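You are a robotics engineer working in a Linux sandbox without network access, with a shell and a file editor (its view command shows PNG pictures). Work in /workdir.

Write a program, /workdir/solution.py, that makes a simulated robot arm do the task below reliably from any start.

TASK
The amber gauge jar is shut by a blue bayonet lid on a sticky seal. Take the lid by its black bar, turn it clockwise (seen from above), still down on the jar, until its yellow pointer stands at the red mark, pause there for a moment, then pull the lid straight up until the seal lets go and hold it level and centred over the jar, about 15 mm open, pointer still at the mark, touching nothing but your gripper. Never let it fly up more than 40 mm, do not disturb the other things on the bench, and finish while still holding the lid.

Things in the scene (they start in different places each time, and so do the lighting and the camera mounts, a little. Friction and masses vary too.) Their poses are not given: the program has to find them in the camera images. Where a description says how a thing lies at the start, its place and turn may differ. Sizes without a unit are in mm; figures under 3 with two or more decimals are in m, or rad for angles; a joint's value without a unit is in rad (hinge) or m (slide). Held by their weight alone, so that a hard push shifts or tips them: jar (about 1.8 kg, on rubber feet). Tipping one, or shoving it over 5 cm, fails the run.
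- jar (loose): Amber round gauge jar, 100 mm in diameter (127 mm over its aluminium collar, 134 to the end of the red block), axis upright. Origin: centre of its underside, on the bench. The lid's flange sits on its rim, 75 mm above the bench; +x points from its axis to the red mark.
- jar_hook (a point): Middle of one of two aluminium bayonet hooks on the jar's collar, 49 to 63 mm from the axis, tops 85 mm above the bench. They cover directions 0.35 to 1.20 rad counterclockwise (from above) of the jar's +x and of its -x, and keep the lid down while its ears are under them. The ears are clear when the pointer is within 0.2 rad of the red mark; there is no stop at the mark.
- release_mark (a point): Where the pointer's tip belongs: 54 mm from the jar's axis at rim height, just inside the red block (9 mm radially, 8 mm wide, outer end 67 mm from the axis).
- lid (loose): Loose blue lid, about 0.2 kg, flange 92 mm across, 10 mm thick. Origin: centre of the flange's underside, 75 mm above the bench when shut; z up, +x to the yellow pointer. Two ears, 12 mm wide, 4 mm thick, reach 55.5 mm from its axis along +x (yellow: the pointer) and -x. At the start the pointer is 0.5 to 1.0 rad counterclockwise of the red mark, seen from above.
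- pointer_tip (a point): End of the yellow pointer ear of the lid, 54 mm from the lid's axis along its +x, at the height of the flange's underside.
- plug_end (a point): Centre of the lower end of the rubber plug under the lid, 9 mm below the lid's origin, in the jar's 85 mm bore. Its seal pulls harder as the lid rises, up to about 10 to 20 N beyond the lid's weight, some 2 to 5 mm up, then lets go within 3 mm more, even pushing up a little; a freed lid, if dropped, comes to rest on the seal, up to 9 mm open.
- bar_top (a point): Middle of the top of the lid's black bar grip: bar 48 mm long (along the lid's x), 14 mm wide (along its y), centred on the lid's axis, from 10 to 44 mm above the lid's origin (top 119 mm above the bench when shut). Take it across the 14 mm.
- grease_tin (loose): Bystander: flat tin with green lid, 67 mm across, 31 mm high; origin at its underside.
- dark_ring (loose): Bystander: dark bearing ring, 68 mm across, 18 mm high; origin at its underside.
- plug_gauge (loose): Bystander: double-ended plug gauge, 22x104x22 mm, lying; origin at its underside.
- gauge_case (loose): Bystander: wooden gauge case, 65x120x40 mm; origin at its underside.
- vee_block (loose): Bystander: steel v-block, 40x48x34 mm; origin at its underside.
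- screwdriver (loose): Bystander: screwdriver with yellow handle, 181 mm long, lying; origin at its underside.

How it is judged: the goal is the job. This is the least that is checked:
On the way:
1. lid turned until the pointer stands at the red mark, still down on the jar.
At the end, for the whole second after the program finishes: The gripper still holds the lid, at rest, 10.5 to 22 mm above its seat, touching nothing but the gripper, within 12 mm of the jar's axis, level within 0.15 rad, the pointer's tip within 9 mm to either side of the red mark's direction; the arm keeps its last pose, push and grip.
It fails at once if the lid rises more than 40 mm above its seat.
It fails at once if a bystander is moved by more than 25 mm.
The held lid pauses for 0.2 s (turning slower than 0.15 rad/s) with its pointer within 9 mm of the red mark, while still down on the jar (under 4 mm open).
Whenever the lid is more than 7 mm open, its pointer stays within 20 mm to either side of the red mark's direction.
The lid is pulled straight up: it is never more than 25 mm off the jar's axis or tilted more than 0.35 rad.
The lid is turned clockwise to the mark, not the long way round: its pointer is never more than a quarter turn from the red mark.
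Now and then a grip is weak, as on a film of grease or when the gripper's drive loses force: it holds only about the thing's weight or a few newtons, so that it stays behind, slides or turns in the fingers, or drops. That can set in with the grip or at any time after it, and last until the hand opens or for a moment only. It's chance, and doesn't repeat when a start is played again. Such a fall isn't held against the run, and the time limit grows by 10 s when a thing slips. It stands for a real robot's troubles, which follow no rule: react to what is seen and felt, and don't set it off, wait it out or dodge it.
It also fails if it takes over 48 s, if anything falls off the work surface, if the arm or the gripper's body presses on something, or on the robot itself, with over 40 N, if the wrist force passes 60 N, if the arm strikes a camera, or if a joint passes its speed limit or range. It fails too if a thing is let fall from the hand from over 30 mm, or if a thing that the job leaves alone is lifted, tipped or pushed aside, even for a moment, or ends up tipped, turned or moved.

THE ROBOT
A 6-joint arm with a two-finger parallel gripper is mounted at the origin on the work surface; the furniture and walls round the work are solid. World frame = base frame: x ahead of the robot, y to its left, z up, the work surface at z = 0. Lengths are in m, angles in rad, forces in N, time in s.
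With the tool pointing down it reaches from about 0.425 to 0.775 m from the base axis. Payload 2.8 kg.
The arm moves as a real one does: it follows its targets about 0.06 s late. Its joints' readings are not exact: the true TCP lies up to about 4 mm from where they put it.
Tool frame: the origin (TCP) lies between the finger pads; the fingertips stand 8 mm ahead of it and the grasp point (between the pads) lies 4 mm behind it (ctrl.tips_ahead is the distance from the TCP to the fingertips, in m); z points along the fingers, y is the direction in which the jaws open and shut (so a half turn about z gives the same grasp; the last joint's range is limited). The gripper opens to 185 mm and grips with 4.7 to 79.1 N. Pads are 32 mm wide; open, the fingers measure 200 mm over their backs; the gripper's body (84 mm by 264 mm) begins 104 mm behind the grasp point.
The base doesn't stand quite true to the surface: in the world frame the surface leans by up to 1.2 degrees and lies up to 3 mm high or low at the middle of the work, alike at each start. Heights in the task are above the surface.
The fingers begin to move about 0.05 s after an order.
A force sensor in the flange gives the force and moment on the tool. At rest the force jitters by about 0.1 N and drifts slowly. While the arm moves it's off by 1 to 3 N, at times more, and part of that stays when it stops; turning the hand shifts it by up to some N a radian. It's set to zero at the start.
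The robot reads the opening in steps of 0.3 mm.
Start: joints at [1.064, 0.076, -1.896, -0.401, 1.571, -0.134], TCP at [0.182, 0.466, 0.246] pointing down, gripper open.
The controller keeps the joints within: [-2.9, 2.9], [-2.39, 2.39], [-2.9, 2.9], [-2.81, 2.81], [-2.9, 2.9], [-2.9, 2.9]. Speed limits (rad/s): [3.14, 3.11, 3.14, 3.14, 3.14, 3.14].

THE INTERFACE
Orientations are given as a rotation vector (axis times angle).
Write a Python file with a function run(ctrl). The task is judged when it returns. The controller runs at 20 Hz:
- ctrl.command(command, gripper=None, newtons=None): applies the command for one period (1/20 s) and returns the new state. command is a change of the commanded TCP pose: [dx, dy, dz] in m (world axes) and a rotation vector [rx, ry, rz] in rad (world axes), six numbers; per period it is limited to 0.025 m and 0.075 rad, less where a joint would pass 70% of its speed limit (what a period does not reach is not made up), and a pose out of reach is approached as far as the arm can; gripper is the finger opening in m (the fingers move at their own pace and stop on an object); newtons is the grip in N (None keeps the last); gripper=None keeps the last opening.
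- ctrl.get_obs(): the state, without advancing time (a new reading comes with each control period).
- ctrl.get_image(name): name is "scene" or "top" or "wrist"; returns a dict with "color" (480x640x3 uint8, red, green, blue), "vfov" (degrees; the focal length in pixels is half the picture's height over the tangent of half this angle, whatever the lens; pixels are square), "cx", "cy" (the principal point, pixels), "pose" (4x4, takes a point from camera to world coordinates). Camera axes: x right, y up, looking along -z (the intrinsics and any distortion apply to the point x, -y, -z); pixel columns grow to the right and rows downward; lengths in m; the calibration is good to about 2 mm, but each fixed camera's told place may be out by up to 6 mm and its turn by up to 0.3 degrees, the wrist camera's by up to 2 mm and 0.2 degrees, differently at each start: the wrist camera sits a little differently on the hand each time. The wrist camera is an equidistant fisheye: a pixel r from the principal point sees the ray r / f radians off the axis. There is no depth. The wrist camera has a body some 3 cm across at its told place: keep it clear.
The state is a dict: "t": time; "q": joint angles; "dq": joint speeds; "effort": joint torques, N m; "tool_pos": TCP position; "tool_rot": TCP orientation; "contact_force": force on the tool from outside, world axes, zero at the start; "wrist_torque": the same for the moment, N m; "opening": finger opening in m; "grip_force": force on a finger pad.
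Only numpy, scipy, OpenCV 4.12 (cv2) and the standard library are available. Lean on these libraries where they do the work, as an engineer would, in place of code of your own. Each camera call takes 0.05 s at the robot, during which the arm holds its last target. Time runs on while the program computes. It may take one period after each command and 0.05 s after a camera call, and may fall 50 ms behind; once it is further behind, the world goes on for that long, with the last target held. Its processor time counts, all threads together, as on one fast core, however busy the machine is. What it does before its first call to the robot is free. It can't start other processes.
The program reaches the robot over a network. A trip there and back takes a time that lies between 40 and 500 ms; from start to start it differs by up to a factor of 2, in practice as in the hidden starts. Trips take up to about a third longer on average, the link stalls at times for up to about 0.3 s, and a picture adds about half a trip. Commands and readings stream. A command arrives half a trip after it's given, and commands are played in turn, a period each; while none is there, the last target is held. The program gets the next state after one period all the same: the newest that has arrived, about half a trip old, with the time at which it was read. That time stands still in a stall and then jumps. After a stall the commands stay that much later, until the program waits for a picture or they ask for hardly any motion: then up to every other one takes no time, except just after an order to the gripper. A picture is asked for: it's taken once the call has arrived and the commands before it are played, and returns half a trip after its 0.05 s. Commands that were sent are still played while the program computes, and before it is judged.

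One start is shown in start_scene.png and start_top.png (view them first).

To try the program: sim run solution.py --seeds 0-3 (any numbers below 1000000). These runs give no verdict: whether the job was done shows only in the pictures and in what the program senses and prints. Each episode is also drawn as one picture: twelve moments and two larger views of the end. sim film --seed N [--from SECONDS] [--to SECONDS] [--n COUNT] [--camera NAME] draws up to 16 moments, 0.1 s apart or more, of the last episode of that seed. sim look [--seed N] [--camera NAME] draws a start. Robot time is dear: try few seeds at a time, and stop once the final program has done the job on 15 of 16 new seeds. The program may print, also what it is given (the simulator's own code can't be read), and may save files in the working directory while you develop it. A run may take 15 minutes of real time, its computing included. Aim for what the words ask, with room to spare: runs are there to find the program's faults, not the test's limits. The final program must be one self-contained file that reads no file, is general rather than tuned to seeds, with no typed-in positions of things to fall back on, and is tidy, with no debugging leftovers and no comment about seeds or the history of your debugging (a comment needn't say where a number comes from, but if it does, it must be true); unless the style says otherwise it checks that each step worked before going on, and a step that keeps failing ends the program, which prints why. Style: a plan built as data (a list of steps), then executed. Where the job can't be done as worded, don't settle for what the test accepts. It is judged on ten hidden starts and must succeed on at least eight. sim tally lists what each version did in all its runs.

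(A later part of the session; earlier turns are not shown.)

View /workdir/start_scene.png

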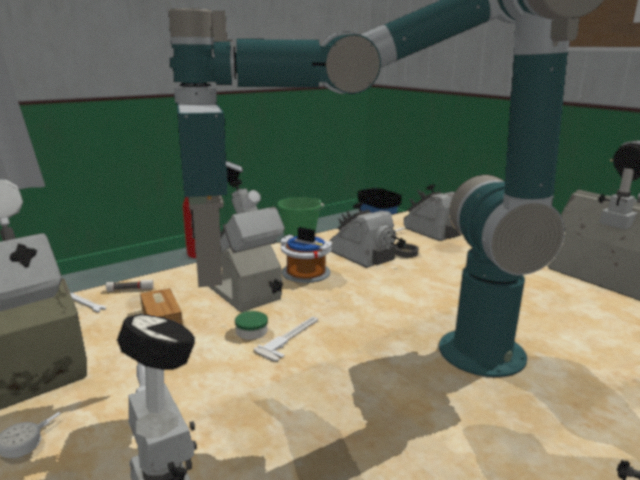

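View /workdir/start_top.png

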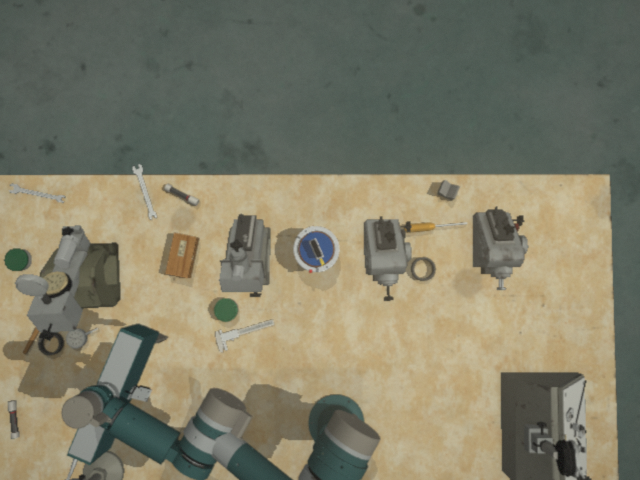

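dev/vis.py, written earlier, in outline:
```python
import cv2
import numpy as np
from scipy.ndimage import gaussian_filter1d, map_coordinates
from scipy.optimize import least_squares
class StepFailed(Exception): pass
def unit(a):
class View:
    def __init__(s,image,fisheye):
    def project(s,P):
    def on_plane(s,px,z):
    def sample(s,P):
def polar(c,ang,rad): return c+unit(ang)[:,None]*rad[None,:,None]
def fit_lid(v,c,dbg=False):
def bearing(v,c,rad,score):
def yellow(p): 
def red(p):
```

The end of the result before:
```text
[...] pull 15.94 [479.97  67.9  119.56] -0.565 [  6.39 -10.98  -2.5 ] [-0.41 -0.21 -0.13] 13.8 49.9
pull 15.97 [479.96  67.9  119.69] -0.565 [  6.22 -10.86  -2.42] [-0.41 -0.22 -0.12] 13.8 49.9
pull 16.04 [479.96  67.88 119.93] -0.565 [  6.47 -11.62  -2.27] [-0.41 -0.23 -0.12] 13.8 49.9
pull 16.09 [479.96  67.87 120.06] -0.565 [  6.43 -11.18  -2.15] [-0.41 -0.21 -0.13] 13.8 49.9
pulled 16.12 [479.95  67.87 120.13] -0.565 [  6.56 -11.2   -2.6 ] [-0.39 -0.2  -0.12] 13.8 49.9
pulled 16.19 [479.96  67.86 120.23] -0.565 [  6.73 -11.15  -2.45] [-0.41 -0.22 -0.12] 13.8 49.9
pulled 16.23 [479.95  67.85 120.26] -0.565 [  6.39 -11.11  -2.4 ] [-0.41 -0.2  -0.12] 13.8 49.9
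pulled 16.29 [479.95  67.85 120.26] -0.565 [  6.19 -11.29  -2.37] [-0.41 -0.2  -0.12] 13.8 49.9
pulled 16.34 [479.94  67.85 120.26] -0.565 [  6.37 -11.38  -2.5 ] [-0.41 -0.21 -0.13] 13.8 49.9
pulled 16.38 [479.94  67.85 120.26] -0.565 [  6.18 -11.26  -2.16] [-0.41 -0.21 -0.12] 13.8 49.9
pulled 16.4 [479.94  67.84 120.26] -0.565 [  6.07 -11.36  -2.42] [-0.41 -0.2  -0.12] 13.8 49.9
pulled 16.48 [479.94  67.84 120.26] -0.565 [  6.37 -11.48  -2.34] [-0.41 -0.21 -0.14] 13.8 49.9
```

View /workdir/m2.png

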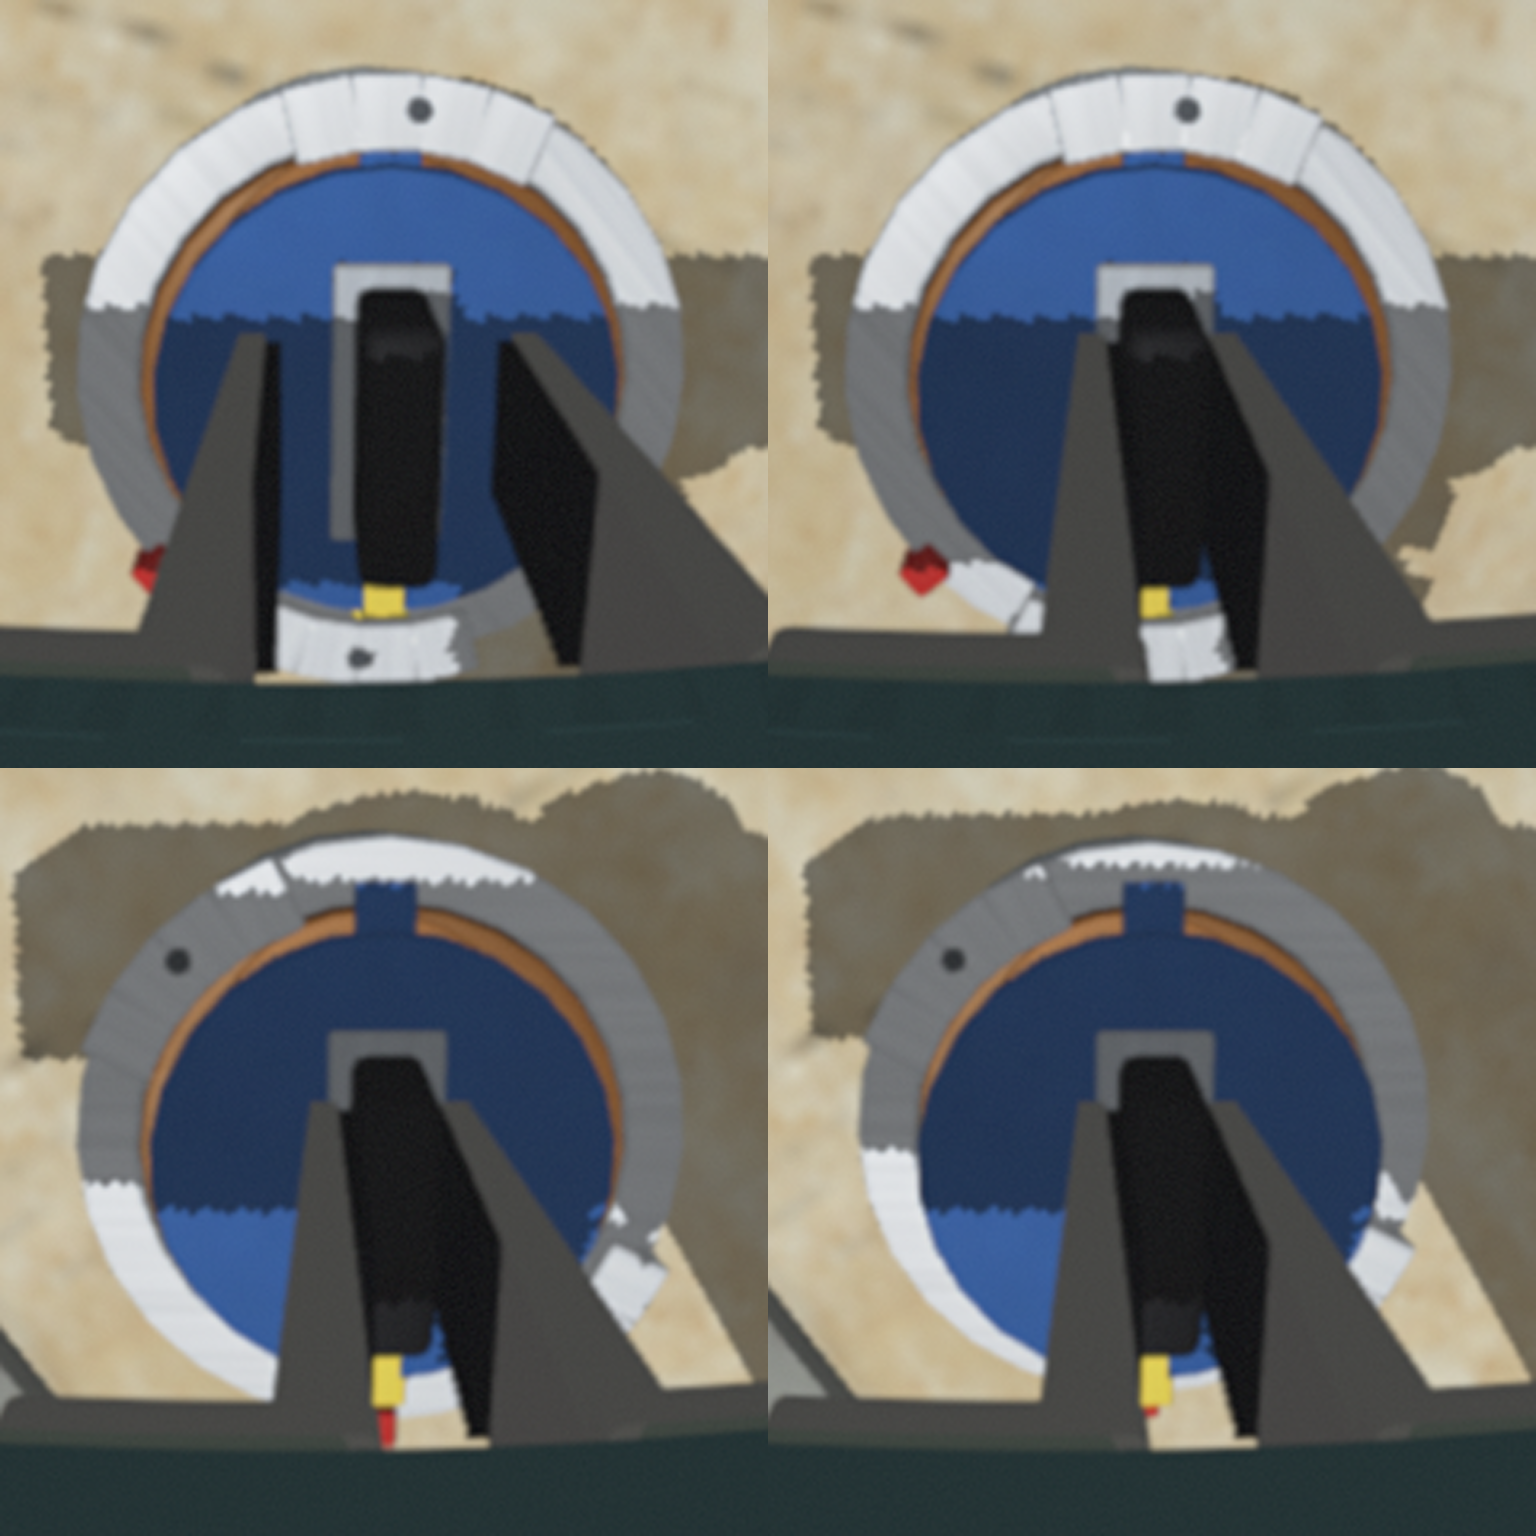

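```bash
cd /workdir; cat > dev/t2.py <<'E'
import sys;sys.path.insert(0,'dev')
from vis import *;import pickle,time
np.set_printoptions(precision=4,suppress=True)
D,L=pickle.load(open('dev/p2.pkl','rb'))
c=np.array([.48,.067,.074])
for n,im,ob,tag in D:
    if n!='wrist':continue
    v=View(im,True);c,k,s,px,inl=fit_lid(v,c+UP*(.015*(tag=='pulled')),True)
    print(tag,c,c-ob['tool_pos'],k,round(s*1000,2))
E
python3 dev/t2.py
for s in $(seq 36 135); do sim look --seed $s --camera top >/dev/null; done; ls pics | wc -l
cat > dev/dist.py <<'E'
import sys;sys.path.insert(0,'dev')
from vis import *;import pickle
np.set_printoptions(precision=3,suppress=True)
top=pickle.load(open('dev/p0.pkl','rb'))['top']
g=lambda im:im[...,2].astype(np.float32)*0+im[...,0].astype(np.float32)
ref=g(top['color']);out=[]
boxes=[(225,215,45,80),(367,218,45,70),(477,210,50,70)]
for s in range(136):
    im=cv2.imread(f'pics/look_{s+1 if s<6 else s+3}.png')[...,::-1].copy();A=[];B=[]
    for x,y,w,h in boxes:
        r=cv2.matchTemplate(g(im)[y-45:y+h+45,x-45:x+w+45],ref[y:y+h,x:x+w],cv2.TM_CCOEFF_NORMED);p=cv2.minMaxLoc(r)[3]
        A.append((x-45+p[0]+w/2,y-45+p[1]+h/2));B.append((x+w/2,y+h/2))
    M=cv2.estimateAffinePartial2D(np.float32(A),np.float32(B))[0]
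    v=View(dict(top,color=cv2.warpAffine(im,M,(640,480))),False);o=find_top(v)
    c=np.r_[o[0][0],.075]+[-.0057,.0015,0]*np.array(1);c0=np.r_[o[0][0],.075]
    y,wy=bearing(v,c0+UP*.01,np.linspace(.031,.043,8),yellow);m,wm=bearing(v,c0,np.linspace(.059,.066,8),red)
    cl=9
    for a in np.linspace(m,y,20):
        for p,r in (((.491,.250),.016),((.468,.250),.024)):
            d=np.array(p)-c[:2];q=abs(np.array([d@unit(a)[:2],d@unit(a+np.pi/2)[:2]]))-[.042,.132]
            cl=min(cl,np.linalg.norm(np.maximum(q,0))+min(q.max(),0)-r)
    out.append((s,len(o),*c[:2],o[0][1],y,m,y-m,wy*1e3,wm*1e3,cl))
out=np.array(out);print(out.min(0),out.max(0),sep='\n');print(out[np.argsort(out[:,-1])[:10]])
E
python3 dev/dist.py
```

```text
hover [0.4797 0.0671 0.0735] [ 0.0607  0.0213 -0.1175] 167 0.1
above [0.4792 0.0665 0.074 ] [-0.0006 -0.0011 -0.0694] 124 0.23
down [0.4791 0.0665 0.0744] [-0.0007 -0.0011 -0.0294] 125 0.22
grip [0.4789 0.0672 0.074 ] [-0.001  -0.0004 -0.03  ] 130 0.23
turned [0.479  0.0676 0.0742] [-0.0009  0.0004 -0.03  ] 134 0.18
pulled [0.4789 0.0684 0.0899] [-0.001   0.0006 -0.0304] 134 0.18
141
Traceback (most recent call last):
  File "/workdir/dev/dist.py", line 15, in <module>
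    c=np.r_[o[0][0],.075]+[-.0057,.0015,0]*np.array(1);c0=np.r_[o[0][0],.075]
            ~^^^
IndexError: list index out of range
```

```bash
cd /workdir; cat > dev/col.py <<'E'
import cv2,numpy as np
np.set_printoptions(precision=2,suppress=True)
o=[]
for s in range(136):
    im=cv2.imread(f'pics/look_{s+1 if s<6 else s+3}.png')[...,::-1].astype(np.float32)
    sm=cv2.GaussianBlur(im,(0,0),2);b=(sm[...,2]-sm[...,0])/(sm[...,2]+sm[...,0]+10)
    k=np.unravel_index(np.argmax(b[170:290,270:360]),(120,90));p=sm[170+k[0],270+k[1]]
    fl=sm[20:140].mean((0,1))
    o.append((s,b[170:290,270:360].max(),p[2]/p[1],*p,b[20:140].max(),fl[2]/fl[1]))
o=np.array(o);print(o[np.argsort(o[:,1])[:8]]);print(o.min(0),o.max(0))
I=[cv2.resize(cv2.imread(f'pics/look_{int(s)+3}.png')[160:310,200:420],None,fx=2,fy=2) for s in o[np.argsort(o[:,1])[:6],0]]
cv2.imwrite('m.png',np.vstack([np.hstack(I[:3]),np.hstack(I[3:])]))
E
python3 dev/col.py
```

View /workdir/m.png

```text
[[ 79.     0.15   1.23  98.63 109.68 134.5    0.05   0.94]
 [ 71.     0.22   1.31  81.28  98.64 129.3    0.04   0.93]
 [ 35.     0.24   1.34  80.2   98.78 132.7    0.05   0.94]
 [ 41.     0.24   1.34  79.4   98.58 132.48   0.05   0.95]
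 [ 86.     0.25   1.39  72.75  90.7  125.71   0.05   0.95]
 [ 34.     0.26   1.37  83.41 104.83 144.07   0.05   0.94]
 [ 58.     0.26   1.37  68.77  86.97 119.49   0.06   0.95]
 [122.     0.26   1.41  77.62  96.45 136.01   0.05   0.94]]
[ 0.    0.15  1.23 39.72 64.12 95.22  0.02  0.92] [135.     0.47   1.7   98.63 119.3  179.41   0.08   0.97]
```

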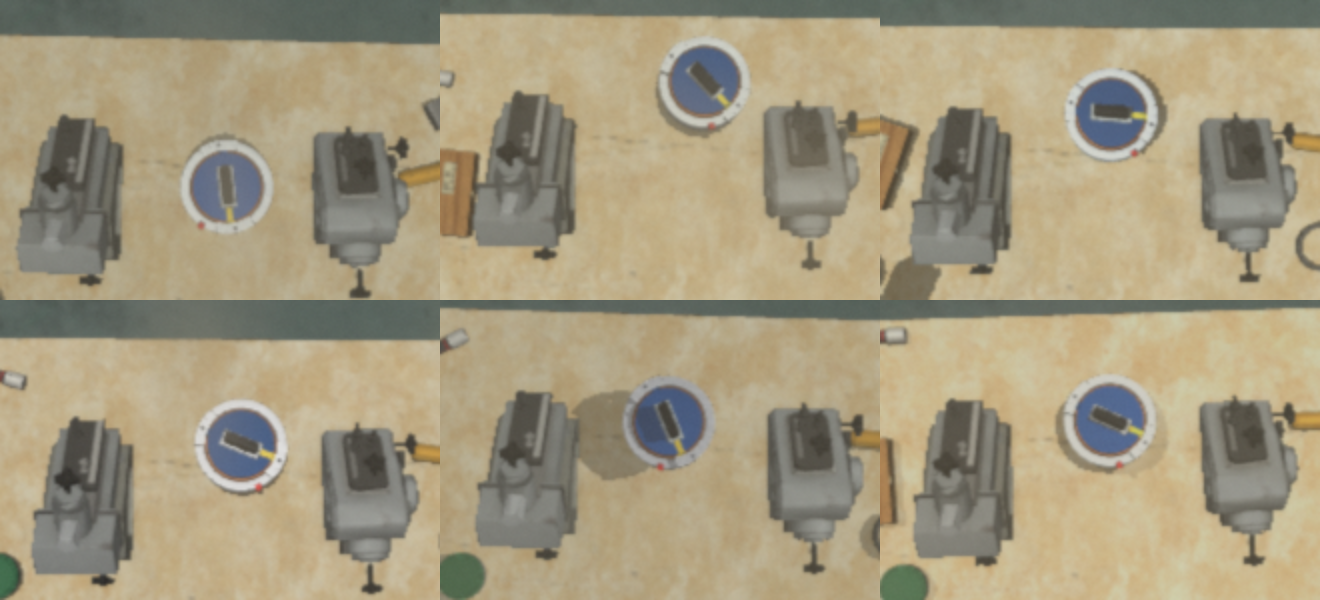

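```bash
cd /workdir; cat > solution.py <<'E'
"""Turn the gauge jar's bayonet lid to the red mark, pull it free and hold it 15 mm open.

PLAN lists the steps, each an action with a check. When a step fails with the hand at the
lid, RECOVERY sets the lid down and lets go, and the plan resumes from a fresh look.
Lengths are in m, angles in rad, forces in N, times in s.
"""
from typing import Callable, NamedTuple, Optional

import cv2
import numpy as np
from scipy.ndimage import gaussian_filter1d
from scipy.optimize import least_squares
from scipy.signal import find_peaks
from scipy.spatial.transform import Rotation

# The lid and the jar. Heights are above the lid's origin, radii are from the axis.
SEAT_HEIGHT = 0.075
FLANGE_RADIUS = 0.046
FLANGE_TOP = 0.010
BAR_WIDTH = 0.014
BAR_TOP = 0.044
HOOK_MIDDLE = 0.775

# The hand's work. Heights are those of the TCP.
PERIOD = 0.05
TRAVEL_HEIGHT = 0.33        # over the bench, clear of the fixtures on it
SURVEY_HEIGHT = 0.115       # over the lid's origin
APPROACH_HEIGHT = 0.070     # over the lid's origin
GRIP_DEPTH = 0.020          # fingertips below the top of the bar
CAMERA_AHEAD = 0.070        # the wrist camera's offset along the tool's x
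OPEN_JAWS = 0.040
LIGHT_GRIP = 8.0
FIRM_GRIP = 55.0
TARGET_GAP = 0.015

# What the checks accept.
POINTER_TOLERANCE = 0.07
GAP_TOLERANCE = 0.0025
SLIP_TOLERANCE = 0.002
CREEP_TOLERANCE = 0.001
FREE_LOAD = 7.0
MAX_FAILURES = 4

UP = np.array([0.0, 0.0, 1.0])


class StepFailed(Exception):
    """A step did not do its part; the message says why."""


def require(condition, reason):
    if not condition:
        raise StepFailed(reason)


def wrap(angle):
    return (angle + np.pi) % (2 * np.pi) - np.pi


def heading(angle):
    """Horizontal unit vector(s) at the given bearing(s)."""
    return np.stack([np.cos(angle), np.sin(angle), np.zeros(np.shape(angle))], axis=-1)


# ---------------------------------------------------------------- seeing

def blueness(rgb):
    return rgb[..., 2] - rgb[..., :2].max(axis=-1)


def blue_share(rgb):
    return np.maximum(blueness(rgb), 0) / (rgb.max(axis=-1) + 10)


def yellow_share(rgb):
    return np.maximum(rgb[..., :2].min(axis=-1) - rgb[..., 2], 0) / (rgb.max(axis=-1) + 10)


def red_share(rgb):
    return np.maximum(rgb[..., 0] + rgb[..., 2] - 2 * rgb[..., 1], 0) / (rgb.max(axis=-1) + 10)


def darkness(rgb):
    return -np.log(rgb.mean(axis=-1) + 5)


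class Feature(NamedTuple):
    """A small patch that stands out along a horizontal ring round the axis."""
    name: str
    radii: tuple
    height: float
    width: float
    score: Callable
    contrast: float


POINTER = Feature("yellow pointer", (0.031, 0.043), FLANGE_TOP, 0.008, yellow_share, 0.10)
RED_BLOCK = Feature("red mark", (0.060, 0.065), 0.002, 0.008, red_share, 0.10)
POINTER_EAR = Feature("pointer ear", (0.052, 0.0545), 0.004, 0.012, yellow_share, 0.10)
TAIL_EAR = Feature("tail ear", (0.052, 0.0545), 0.004, 0.012, blue_share, 0.05)
HOOK_SCREW = Feature("hook's screw", (0.055, 0.057), 0.010, 0.005, darkness, 0.30)


class View:
    """One picture and its camera model."""

    def __init__(self, image, fisheye):
        self.rgb = image["color"].astype(np.float32)
        self.fisheye = fisheye
        self.focal = self.rgb.shape[0] / 2 / np.tan(np.radians(image["vfov"]) / 2)
        self.principal = np.array([image["cx"], image["cy"]])
        self.axes = image["pose"][:3, :3] * [1, -1, -1]
        self.eye = image["pose"][:3, 3]

    def project(self, points):
        local = (points - self.eye) @ self.axes
        side, depth = local[..., :2], local[..., 2:]
        off_axis = np.linalg.norm(side, axis=-1, keepdims=True) + 1e-12
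        scale = np.arctan2(off_axis, depth) / off_axis if self.fisheye else 1 / depth
        return self.principal + self.focal * scale * side

    def on_plane(self, pixels, height):
        side = (pixels - self.principal) / self.focal
        if self.fisheye:
            angle = np.linalg.norm(side, axis=-1, keepdims=True) + 1e-12
            side = side * np.tan(angle) / angle
        rays = np.concatenate([side, np.ones_like(side[..., :1])], axis=-1) @ self.axes.T
        return self.eye + rays * ((height - self.eye[2]) / rays[..., 2])[..., None]

    def spokes(self, centres, bearings, radii):
        """Colours along horizontal spokes, one row per bearing."""
        points = np.reshape(centres, (-1, 1, 3)) + heading(bearings)[:, None] * radii[:, None]
        return cv2.remap(self.rgb, self.project(points).astype(np.float32), None, cv2.INTER_LINEAR)

    def spot_lid(self):
        """Rough origin of the lid: the best match to a blue disc of its size, seen from above."""
        top = SEAT_HEIGHT + FLANGE_TOP
        radius = self.focal * FLANGE_RADIUS / (self.eye[2] - top)
        half = int(1.3 * radius)
        offsets = np.arange(-half, half + 1)
        distance = np.hypot(offsets[:, None], offsets) / radius
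        disc, surround = (distance > 0.6) & (distance < 1), (distance >= 1) & (distance < 1.3)
        kernel = (disc / disc.sum() - surround / surround.sum()).astype(np.float32)
        match = cv2.filter2D(blue_share(self.rgb), -1, kernel)
        _, best, _, pixel = cv2.minMaxLoc(match)
        require(best > 0.04, "no blue lid in sight")
        return self.on_plane(np.array(pixel, float), top) - FLANGE_TOP * UP

    def fit_lid(self, origin):
        """Origin of the level lid, from the outline of its flange; `origin` is a first guess."""
        bearings = np.linspace(0, 2 * np.pi, 150, endpoint=False)
        step, window = 0.00025, np.arange(-4, 5)
        for reach in (0.012, 0.005):
            # Where the flange's side faces the camera, the outline is its lower edge.
            level = np.where(heading(bearings) @ (self.eye - origin) > FLANGE_RADIUS, 0, FLANGE_TOP)
            centres = origin + level[:, None] * UP
            radii = FLANGE_RADIUS + np.arange(-reach, reach, step)
            rgb = self.spokes(centres, bearings, radii)
            blue = gaussian_filter1d(blue_share(rgb), 2, axis=1)
            inside, outside = blue[:, :-12], blue[:, 12:]
            border = np.pad((inside > 0.05) & (outside < 0.3 * inside), ((0, 0), (6, 6)))
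            fall = np.maximum(gaussian_filter1d(rgb[..., 0] - rgb[..., 2], 2, axis=1, order=1), 1e-6)
            rows = np.flatnonzero(border.any(axis=1))
            require(len(rows) >= 50, "the lid's outline is not in sight")
            peak = np.argmax(fall * border, axis=1)[rows]
            weights = fall[rows[:, None], peak[:, None] + window] ** 2
            edge = radii[peak] + step * (weights @ window) / weights.sum(axis=1)
            pixels = self.project(centres[rows] + heading(bearings[rows]) * edge[:, None])

            def misfit(guess):
                outline = self.on_plane(pixels, guess[2] + level[rows]) - guess
                return np.hypot(outline[:, 0], outline[:, 1]) - FLANGE_RADIUS

            fit = least_squares(misfit, origin, loss="cauchy", f_scale=0.0003, x_scale=0.001)
            origin = fit.x
        require(np.sum(np.abs(fit.fun) < 0.0007) >= 50, "the outline seen is not that of a level lid")
        return origin

    def bearing(self, feature, origin, around=0.0, span=np.pi + 0.3):
        """Direction of a feature from the axis through `origin`, or None if it is not seen."""
        step = 0.005
        bearings = around + np.arange(-span, span, step)
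        radii = np.linspace(*feature.radii, 6)
        rgb = self.spokes(origin + feature.height * UP, bearings, radii)
        profile = gaussian_filter1d(feature.score(rgb).mean(axis=1), 2)
        width = feature.width / radii.mean() / step
        _, peaks = find_peaks(profile, prominence=feature.contrast, width=(0.5 * width, 2 * width))
        if not len(peaks["prominences"]):
            return None
        best = np.argmax(peaks["prominences"])
        return bearings[0] + step * (peaks["left_ips"][best] + peaks["right_ips"][best]) / 2

    def require_bearing(self, feature, origin, **search):
        found = self.bearing(feature, origin, **search)
        require(found is not None, f"the {feature.name} is not in sight")
        return found


# ---------------------------------------------------------------- moving

def pointing_down(yaw):
    return Rotation.from_euler("xz", [np.pi, yaw])


class Arm:
    """Streams smooth moves with the tool pointing down, and keeps track of the commanded pose."""

    def __init__(self, ctrl):
        self.ctrl = ctrl
        self.state = ctrl.get_obs()
        self.position = np.array(self.state["tool_pos"])
        self.rotation = Rotation.from_rotvec(self.state["tool_rot"])

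    @property
    def yaw(self):
        x_axis = self.rotation.apply([1, 0, 0])
        return np.arctan2(x_axis[1], x_axis[0])

    def send(self, position, rotation, **grip):
        change = np.r_[position - self.position, (rotation * self.rotation.inv()).as_rotvec()]
        self.state = self.ctrl.command(change, **grip)
        self.position, self.rotation = position, rotation

    def tick(self, **grip):
        self.send(self.position, self.rotation, **grip)

    def wait_for(self, condition, timeout):
        """Hold the pose until the state meets the condition; False if it does not in time."""
        deadline = self.state["t"] + timeout
        while self.state["t"] < deadline:
            self.tick()
            if condition(self.state):
                return True
        return False

    def pause(self, seconds):
        """Hold the pose for this long, and return the mean force on the tool."""
        forces, until = [], self.state["t"] + seconds
        while self.state["t"] < until:
            self.tick()
            forces.append(self.state["contact_force"])
        return np.mean(forces, axis=0)

    def follow(self, path, yaw, seconds, force_limit):
        """Run along path(0..1) while turning to `yaw`; stop if the force changes past the limit."""
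        start, force = self.rotation, np.array(self.state["contact_force"])
        turn = (pointing_down(yaw) * start.inv()).as_rotvec()
        for time in np.linspace(0, 1, int(np.ceil(seconds / PERIOD)) + 1)[1:]:
            share = time * time * (3 - 2 * time)
            self.send(path(share), Rotation.from_rotvec(turn * share) * start)
            load = np.linalg.norm(self.state["contact_force"] - force)
            if load > force_limit:
                self.send(np.array(self.state["tool_pos"]), self.rotation)
                raise StepFailed(f"the hand met {load:.0f} N of resistance")

    def move(self, goal, yaw=None, speed=0.15, turn_speed=0.9, force_limit=25.0):
        """Go straight to a pose at these mean speeds."""
        start, yaw = self.position, self.yaw if yaw is None else yaw
        seconds = max(np.linalg.norm(goal - start) / speed, abs(wrap(yaw - self.yaw)) / turn_speed, 0.4)
        self.follow(lambda share: start + (goal - start) * share, yaw, seconds, force_limit)

    def swing(self, goal, yaw):
        """Go to a pose on an arc round the base."""
        start, end = (np.array([np.hypot(x, y), np.arctan2(y, x), z]) for x, y, z in (self.position, goal))

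        def arc(share):
            radius, bearing, height = start + (end - start) * share
            return radius * heading(bearing) + height * UP

        length = np.linalg.norm(np.diff([arc(share) for share in np.linspace(0, 1, 9)], axis=0), axis=1).sum()
        self.follow(arc, yaw, max(length / 0.22, abs(wrap(yaw - self.yaw)) / 0.8, 0.4), force_limit=30.0)

    def settle(self):
        """Wait until the arm is at rest at the commanded pose."""
        def arrived(state):
            turn = Rotation.from_rotvec(state["tool_rot"]) * self.rotation.inv()
            return (np.linalg.norm(state["tool_pos"] - self.position) < 0.004
                    and turn.magnitude() < 0.015 and np.abs(state["dq"]).max() < 0.012)

        self.pause(0.2)
        require(self.wait_for(arrived, 2.0), "the arm did not come to rest at its target")

    def look(self, camera):
        return View(self.ctrl.get_image(camera), fisheye=camera == "wrist")


# ---------------------------------------------------------------- the steps

class Job:
    """The steps of the job, their checks, and what they have found out so far."""

    def __init__(self, ctrl):
        self.arm = Arm(ctrl)
        self.lid = None         # the lid's origin, as last seen
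        self.pointer = None     # bearings at the last survey
        self.mark = None
        self.flip = 0.0         # the pointer's bearing less the hand's yaw: 0 or pi
        self.seat = None        # the shut lid's origin, as seen from the first grip
        self.in_hand = None     # the lid's origin in the tool frame when it was gripped
        self.unloaded = None    # the force reading with the hand empty

    def locate(self):
        view = self.arm.look("top")
        self.lid = view.spot_lid()
        self.pointer = view.require_bearing(POINTER, self.lid)
        # Of the two equal grasps, the one with the tool's x outward spares the last joint's range.
        self.flip = 0.0 if heading(self.pointer) @ self.lid > 0 else np.pi

    def survey_pose(self):
        yaw = self.pointer - self.flip
        return self.lid + SURVEY_HEIGHT * UP - CAMERA_AHEAD * heading(yaw), yaw

    def travel(self):
        position, yaw = self.survey_pose()
        self.arm.tick(gripper=OPEN_JAWS)
        self.arm.move(np.r_[self.arm.position[:2], TRAVEL_HEIGHT])
        self.arm.swing(np.r_[position[:2], TRAVEL_HEIGHT], yaw)

    def hover(self):
        self.arm.move(*self.survey_pose())

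    def survey(self):
        view = self.arm.look("wrist")
        lid = view.fit_lid(view.spot_lid())
        require(np.linalg.norm(lid - self.lid) < 0.03, "the lid is not where it was seen before")
        self.pointer = view.require_bearing(POINTER, lid)
        self.mark = view.require_bearing(RED_BLOCK, lid, around=self.pointer - 0.5, span=1.0)
        self.lid = lid

    def approach(self):
        self.arm.move(self.lid + APPROACH_HEIGHT * UP, self.pointer - self.flip, speed=0.09)

    def descend(self):
        height = BAR_TOP - GRIP_DEPTH + self.arm.ctrl.tips_ahead
        self.arm.move(self.lid + height * UP, speed=0.03, force_limit=10.0)

    def grip(self):
        arm = self.arm
        self.unloaded = arm.pause(0.15)
        arm.tick(gripper=0.0, newtons=LIGHT_GRIP)
        arm.wait_for(lambda state: state["opening"] < BAR_WIDTH + 0.002, 1.5)
        arm.tick(gripper=0.0, newtons=FIRM_GRIP)
        arm.wait_for(lambda state: state["grip_force"] > 0.9 * FIRM_GRIP, 1.0)
        self.check_jaws()
        self.lid = arm.look("wrist").fit_lid(self.lid)
        self.in_hand = self.lid_in_hand()
        if self.seat is None:
            self.seat = self.lid

    def turn(self):
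        self.arm.move(self.arm.position, self.mark - self.flip, turn_speed=0.4, force_limit=30.0)
        self.arm.settle()

    def dwell(self):
        self.arm.pause(0.5)

    def pull(self):
        self.arm.move(self.arm.position + (TARGET_GAP - self.gap()) * UP, speed=0.01, force_limit=38.0)
        self.arm.settle()

    def hold(self):
        self.arm.pause(0.4)

    def set_down(self):
        """Lower the lid by the gap that is seen, so that it has no way to fall."""
        self.arm.pause(0.3)
        if self.in_hand is not None:
            self.lid = self.arm.look("wrist").fit_lid(self.lid_if_held())
            if self.gap() > 0.002:
                self.arm.move(self.arm.position - (self.gap() - 0.001) * UP, speed=0.012)
                self.arm.settle()

    def let_go(self):
        self.in_hand = None
        opening = max(OPEN_JAWS, self.arm.state["opening"] + 0.015)
        self.arm.tick(gripper=opening)
        require(self.arm.wait_for(lambda state: state["opening"] > opening - 0.003, 2.0),
                "the hand did not open")

    def withdraw(self):
        self.arm.move(np.r_[self.arm.position[:2], self.lid[2] + APPROACH_HEIGHT], speed=0.07)
        self.pointer = self.arm.yaw + self.flip

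    def gap(self):
        return self.lid[2] - self.seat[2]

    def tool_pose(self):
        state = self.arm.ctrl.get_obs()
        return state["tool_pos"], Rotation.from_rotvec(state["tool_rot"])

    def lid_in_hand(self):
        position, rotation = self.tool_pose()
        return rotation.inv().apply(self.lid - position)

    def lid_if_held(self):
        position, rotation = self.tool_pose()
        return position + rotation.apply(self.in_hand)

    def check_arrived(self):
        self.arm.settle()

    def check_turn_ahead(self):
        ahead = wrap(self.pointer - self.mark)
        require(-0.25 < ahead < 1.2, f"the pointer is an unlikely {ahead:.2f} rad from the mark")

    def check_jaws(self):
        opening, force = self.arm.state["opening"], self.arm.state["grip_force"]
        require(abs(opening - BAR_WIDTH) < 0.002, f"the jaws are {opening * 1000:.1f} mm apart, not on the bar")
        require(force > 0.6 * FIRM_GRIP, f"the grip is only {force:.0f} N")

    def check_held_at_mark(self):
        """The lid has kept its place in the fingers, and its pointer is at the mark."""
        view = self.arm.look("wrist")
        self.arm.tick()
        self.check_jaws()
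        self.lid = view.fit_lid(self.lid_if_held())
        slip = np.linalg.norm(self.lid_in_hand() - self.in_hand)
        require(slip < SLIP_TOLERANCE, f"the lid slid {slip * 1000:.1f} mm in the fingers")

        # The fingers hide the half of the jar behind them: use the ear and the hook in front.
        front = self.mark - self.flip
        ear = view.require_bearing(TAIL_EAR if self.flip else POINTER_EAR, self.lid, around=front, span=0.5)
        screw = view.bearing(HOOK_SCREW, self.lid - self.gap() * UP, around=front + HOOK_MIDDLE, span=0.3)
        error = ear - (front if screw is None else screw - HOOK_MIDDLE)
        require(abs(error) < POINTER_TOLERANCE, f"the pointer is {error:.2f} rad from the mark")

    def check_open(self):
        load = self.arm.pause(0.15)[2] - self.unloaded[2]
        self.check_held_at_mark()
        require(abs(load) < FREE_LOAD, f"the lid does not hang free: {load:.0f} N on the hand")
        require(abs(self.gap() - TARGET_GAP) < GAP_TOLERANCE, f"the lid is {self.gap() * 1000:.1f} mm open")

    def check_still_open(self):
        before = self.lid
        self.check_open()
        creep = np.linalg.norm(self.lid - before)
        require(creep < CREEP_TOLERANCE, f"the lid crept {creep * 1000:.1f} mm in the fingers")


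# ---------------------------------------------------------------- the plan

class Step(NamedTuple):
    name: str
    action: Callable
    check: Optional[Callable] = None    # None where the action verifies its own outcome
    at_lid: bool = False                # whether a failure here calls for RECOVERY
    resume: Optional[str] = None        # the step to go on from after a failure; None ends the job


PLAN = [
    Step("locate", Job.locate, resume="locate"),
    Step("travel", Job.travel),
    Step("hover", Job.hover, Job.check_arrived),
    Step("survey", Job.survey, Job.check_turn_ahead, resume="survey"),
    Step("approach", Job.approach, Job.check_arrived, resume="hover"),
    Step("descend", Job.descend, Job.check_arrived, at_lid=True, resume="hover"),
    Step("grip", Job.grip, Job.check_jaws, at_lid=True, resume="hover"),
    Step("turn", Job.turn, Job.check_held_at_mark, at_lid=True, resume="hover"),
    Step("dwell", Job.dwell, Job.check_jaws, at_lid=True, resume="hover"),
    Step("pull", Job.pull, Job.check_open, at_lid=True, resume="hover"),
    Step("hold", Job.hold, Job.check_still_open, at_lid=True, resume="hover"),
]

RECOVERY = [
    Step("set down", Job.set_down),
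    Step("let go", Job.let_go),
    Step("withdraw", Job.withdraw),
]


def attempt(job, step):
    """Carry out one step and its check; True if it worked."""
    try:
        step.action(job)
        if step.check:
            step.check(job)
    except (StepFailed, job.arm.ctrl.MotionError) as reason:
        print(f"{job.arm.state['t']:.1f} s: '{step.name}' failed: {reason}")
        return False
    return True


def run(ctrl):
    job = Job(ctrl)
    names = [step.name for step in PLAN]
    index = failures = 0
    while index < len(PLAN):
        step = PLAN[index]
        if attempt(job, step):
            index += 1
            continue
        failures += 1
        if step.resume is None or failures >= MAX_FAILURES:
            print(f"Stopped: '{step.name}' cannot be done ({failures} failures in all).")
            return
        if step.at_lid and not all(attempt(job, undo) for undo in RECOVERY):
            print("Stopped: could not get clear of the lid to try again.")
            return
        index = names.index(step.resume)
    print(f"Done at {job.arm.state['t']:.1f} s: the lid is held {job.gap() * 1000:.1f} mm open at the mark.")
E
python3 - <<'E'
s=open('/workdir/dev/dist.py').read()
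s=s.replace("from vis import *;import pickle","sys.path.insert(0,'.');from solution import *;import pickle;unit=heading")
s=s.replace("o=find_top(v)","c0=v.spot_lid()").replace("    c=np.r_[o[0][0],.075]+[-.0057,.0015,0]*np.array(1);c0=np.r_[o[0][0],.075]\n","    c=c0+[-.0057,.0015,0]\n")
s=s.replace("y,wy=bearing(v,c0+UP*.01,np.linspace(.031,.043,8),yellow);m,wm=bearing(v,c0,np.linspace(.059,.066,8),red)","y=v.bearing(POINTER,c0);m=v.bearing(RED_BLOCK,c0)\n    if y is None or m is None: print(s,y,m);continue\n    y%=2*np.pi;m%=2*np.pi")
s=s.replace("out.append((s,len(o),*c[:2],o[0][1],y,m,y-m,wy*1e3,wm*1e3,cl))","out.append((s,*c[:2],y,m,y-m,cl))")
s=s.replace("((.468,.250),.024))","((.468,.250),.024),((.41,.2),0))")
open('/workdir/dev/dist.py','w').write(s)
E
python3 dev/dist.py
cat > dev/t3.py <<'E'
import sys;sys.path.insert(0,'.')
from solution import *;import pickle,time
np.set_printoptions(precision=4,suppress=True)
D,L=pickle.load(open('dev/p2.pkl','rb'))
c=np.array([.48,.067,.074])
for n,im,ob,tag in D:
    if n!='wrist':continue
    t=time.process_time();v=View(im,True)
    if tag=='hover':c=v.spot_lid();print(c,v.bearing(POINTER,c),v.bearing(RED_BLOCK,c))
    l=v.fit_lid(c)
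    print(tag,l,l-ob['tool_pos'],v.bearing(TAIL_EAR,l,-.566,.5),v.bearing(HOOK_SCREW,np.r_[l[:2],.074],-.566+.775,.3)-.775,time.process_time()-t)
E
python3 dev/t3.py
```

```text
[ 0.     0.454  0.008  3.051  2.552  0.478 -0.009]
[135.      0.624   0.105   4.717   3.736   1.011   0.12 ]
[[ 91.      0.47    0.089   3.846   2.906   0.94   -0.009]
 [ 42.      0.497   0.094   4.3     3.382   0.919  -0.004]
 [ 44.      0.483   0.089   4.35    3.687   0.664  -0.004]
 [108.      0.472   0.08    3.898   2.96    0.937  -0.002]
 [116.      0.513   0.094   4.447   3.673   0.774  -0.   ]
 [ 53.      0.454   0.07    4.487   3.644   0.843   0.   ]
 [ 73.      0.507   0.091   4.309   3.711   0.598   0.001]
 [ 55.      0.494   0.089   3.793   2.815   0.978   0.001]
 [ 80.      0.478   0.078   4.133   3.259   0.874   0.001]
 [101.      0.521   0.094   3.971   3.268   0.703   0.002]]
[0.48   0.0671 0.075 ] -2.8487422824328084 2.5746180308530446
hover [0.4797 0.0671 0.0735] [ 0.0606  0.0213 -0.1175] None -0.5649033300456756 0.11022182300000005
above [0.4792 0.0665 0.074 ] [-0.0006 -0.0011 -0.0695] None -0.5634513961434092 0.022852829999999935
down [0.4791 0.0665 0.0743] [-0.0007 -0.0011 -0.0295] None -0.5666309189968728 0.021156543000000028
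grip [0.4789 0.0672 0.074 ] [-0.001  -0.0004 -0.03  ] None -0.577961528226506 0.022043491000000026
turned [0.479  0.0676 0.0742] [-0.0009  0.0004 -0.03  ] -0.5634463904299392 -0.5768286873713268 0.02120389300000003
pulled [0.4789 0.0684 0.0899] [-0.001   0.0006 -0.0304] -0.5630557469886786 -0.5513270124256777 0.028339568999999898
```

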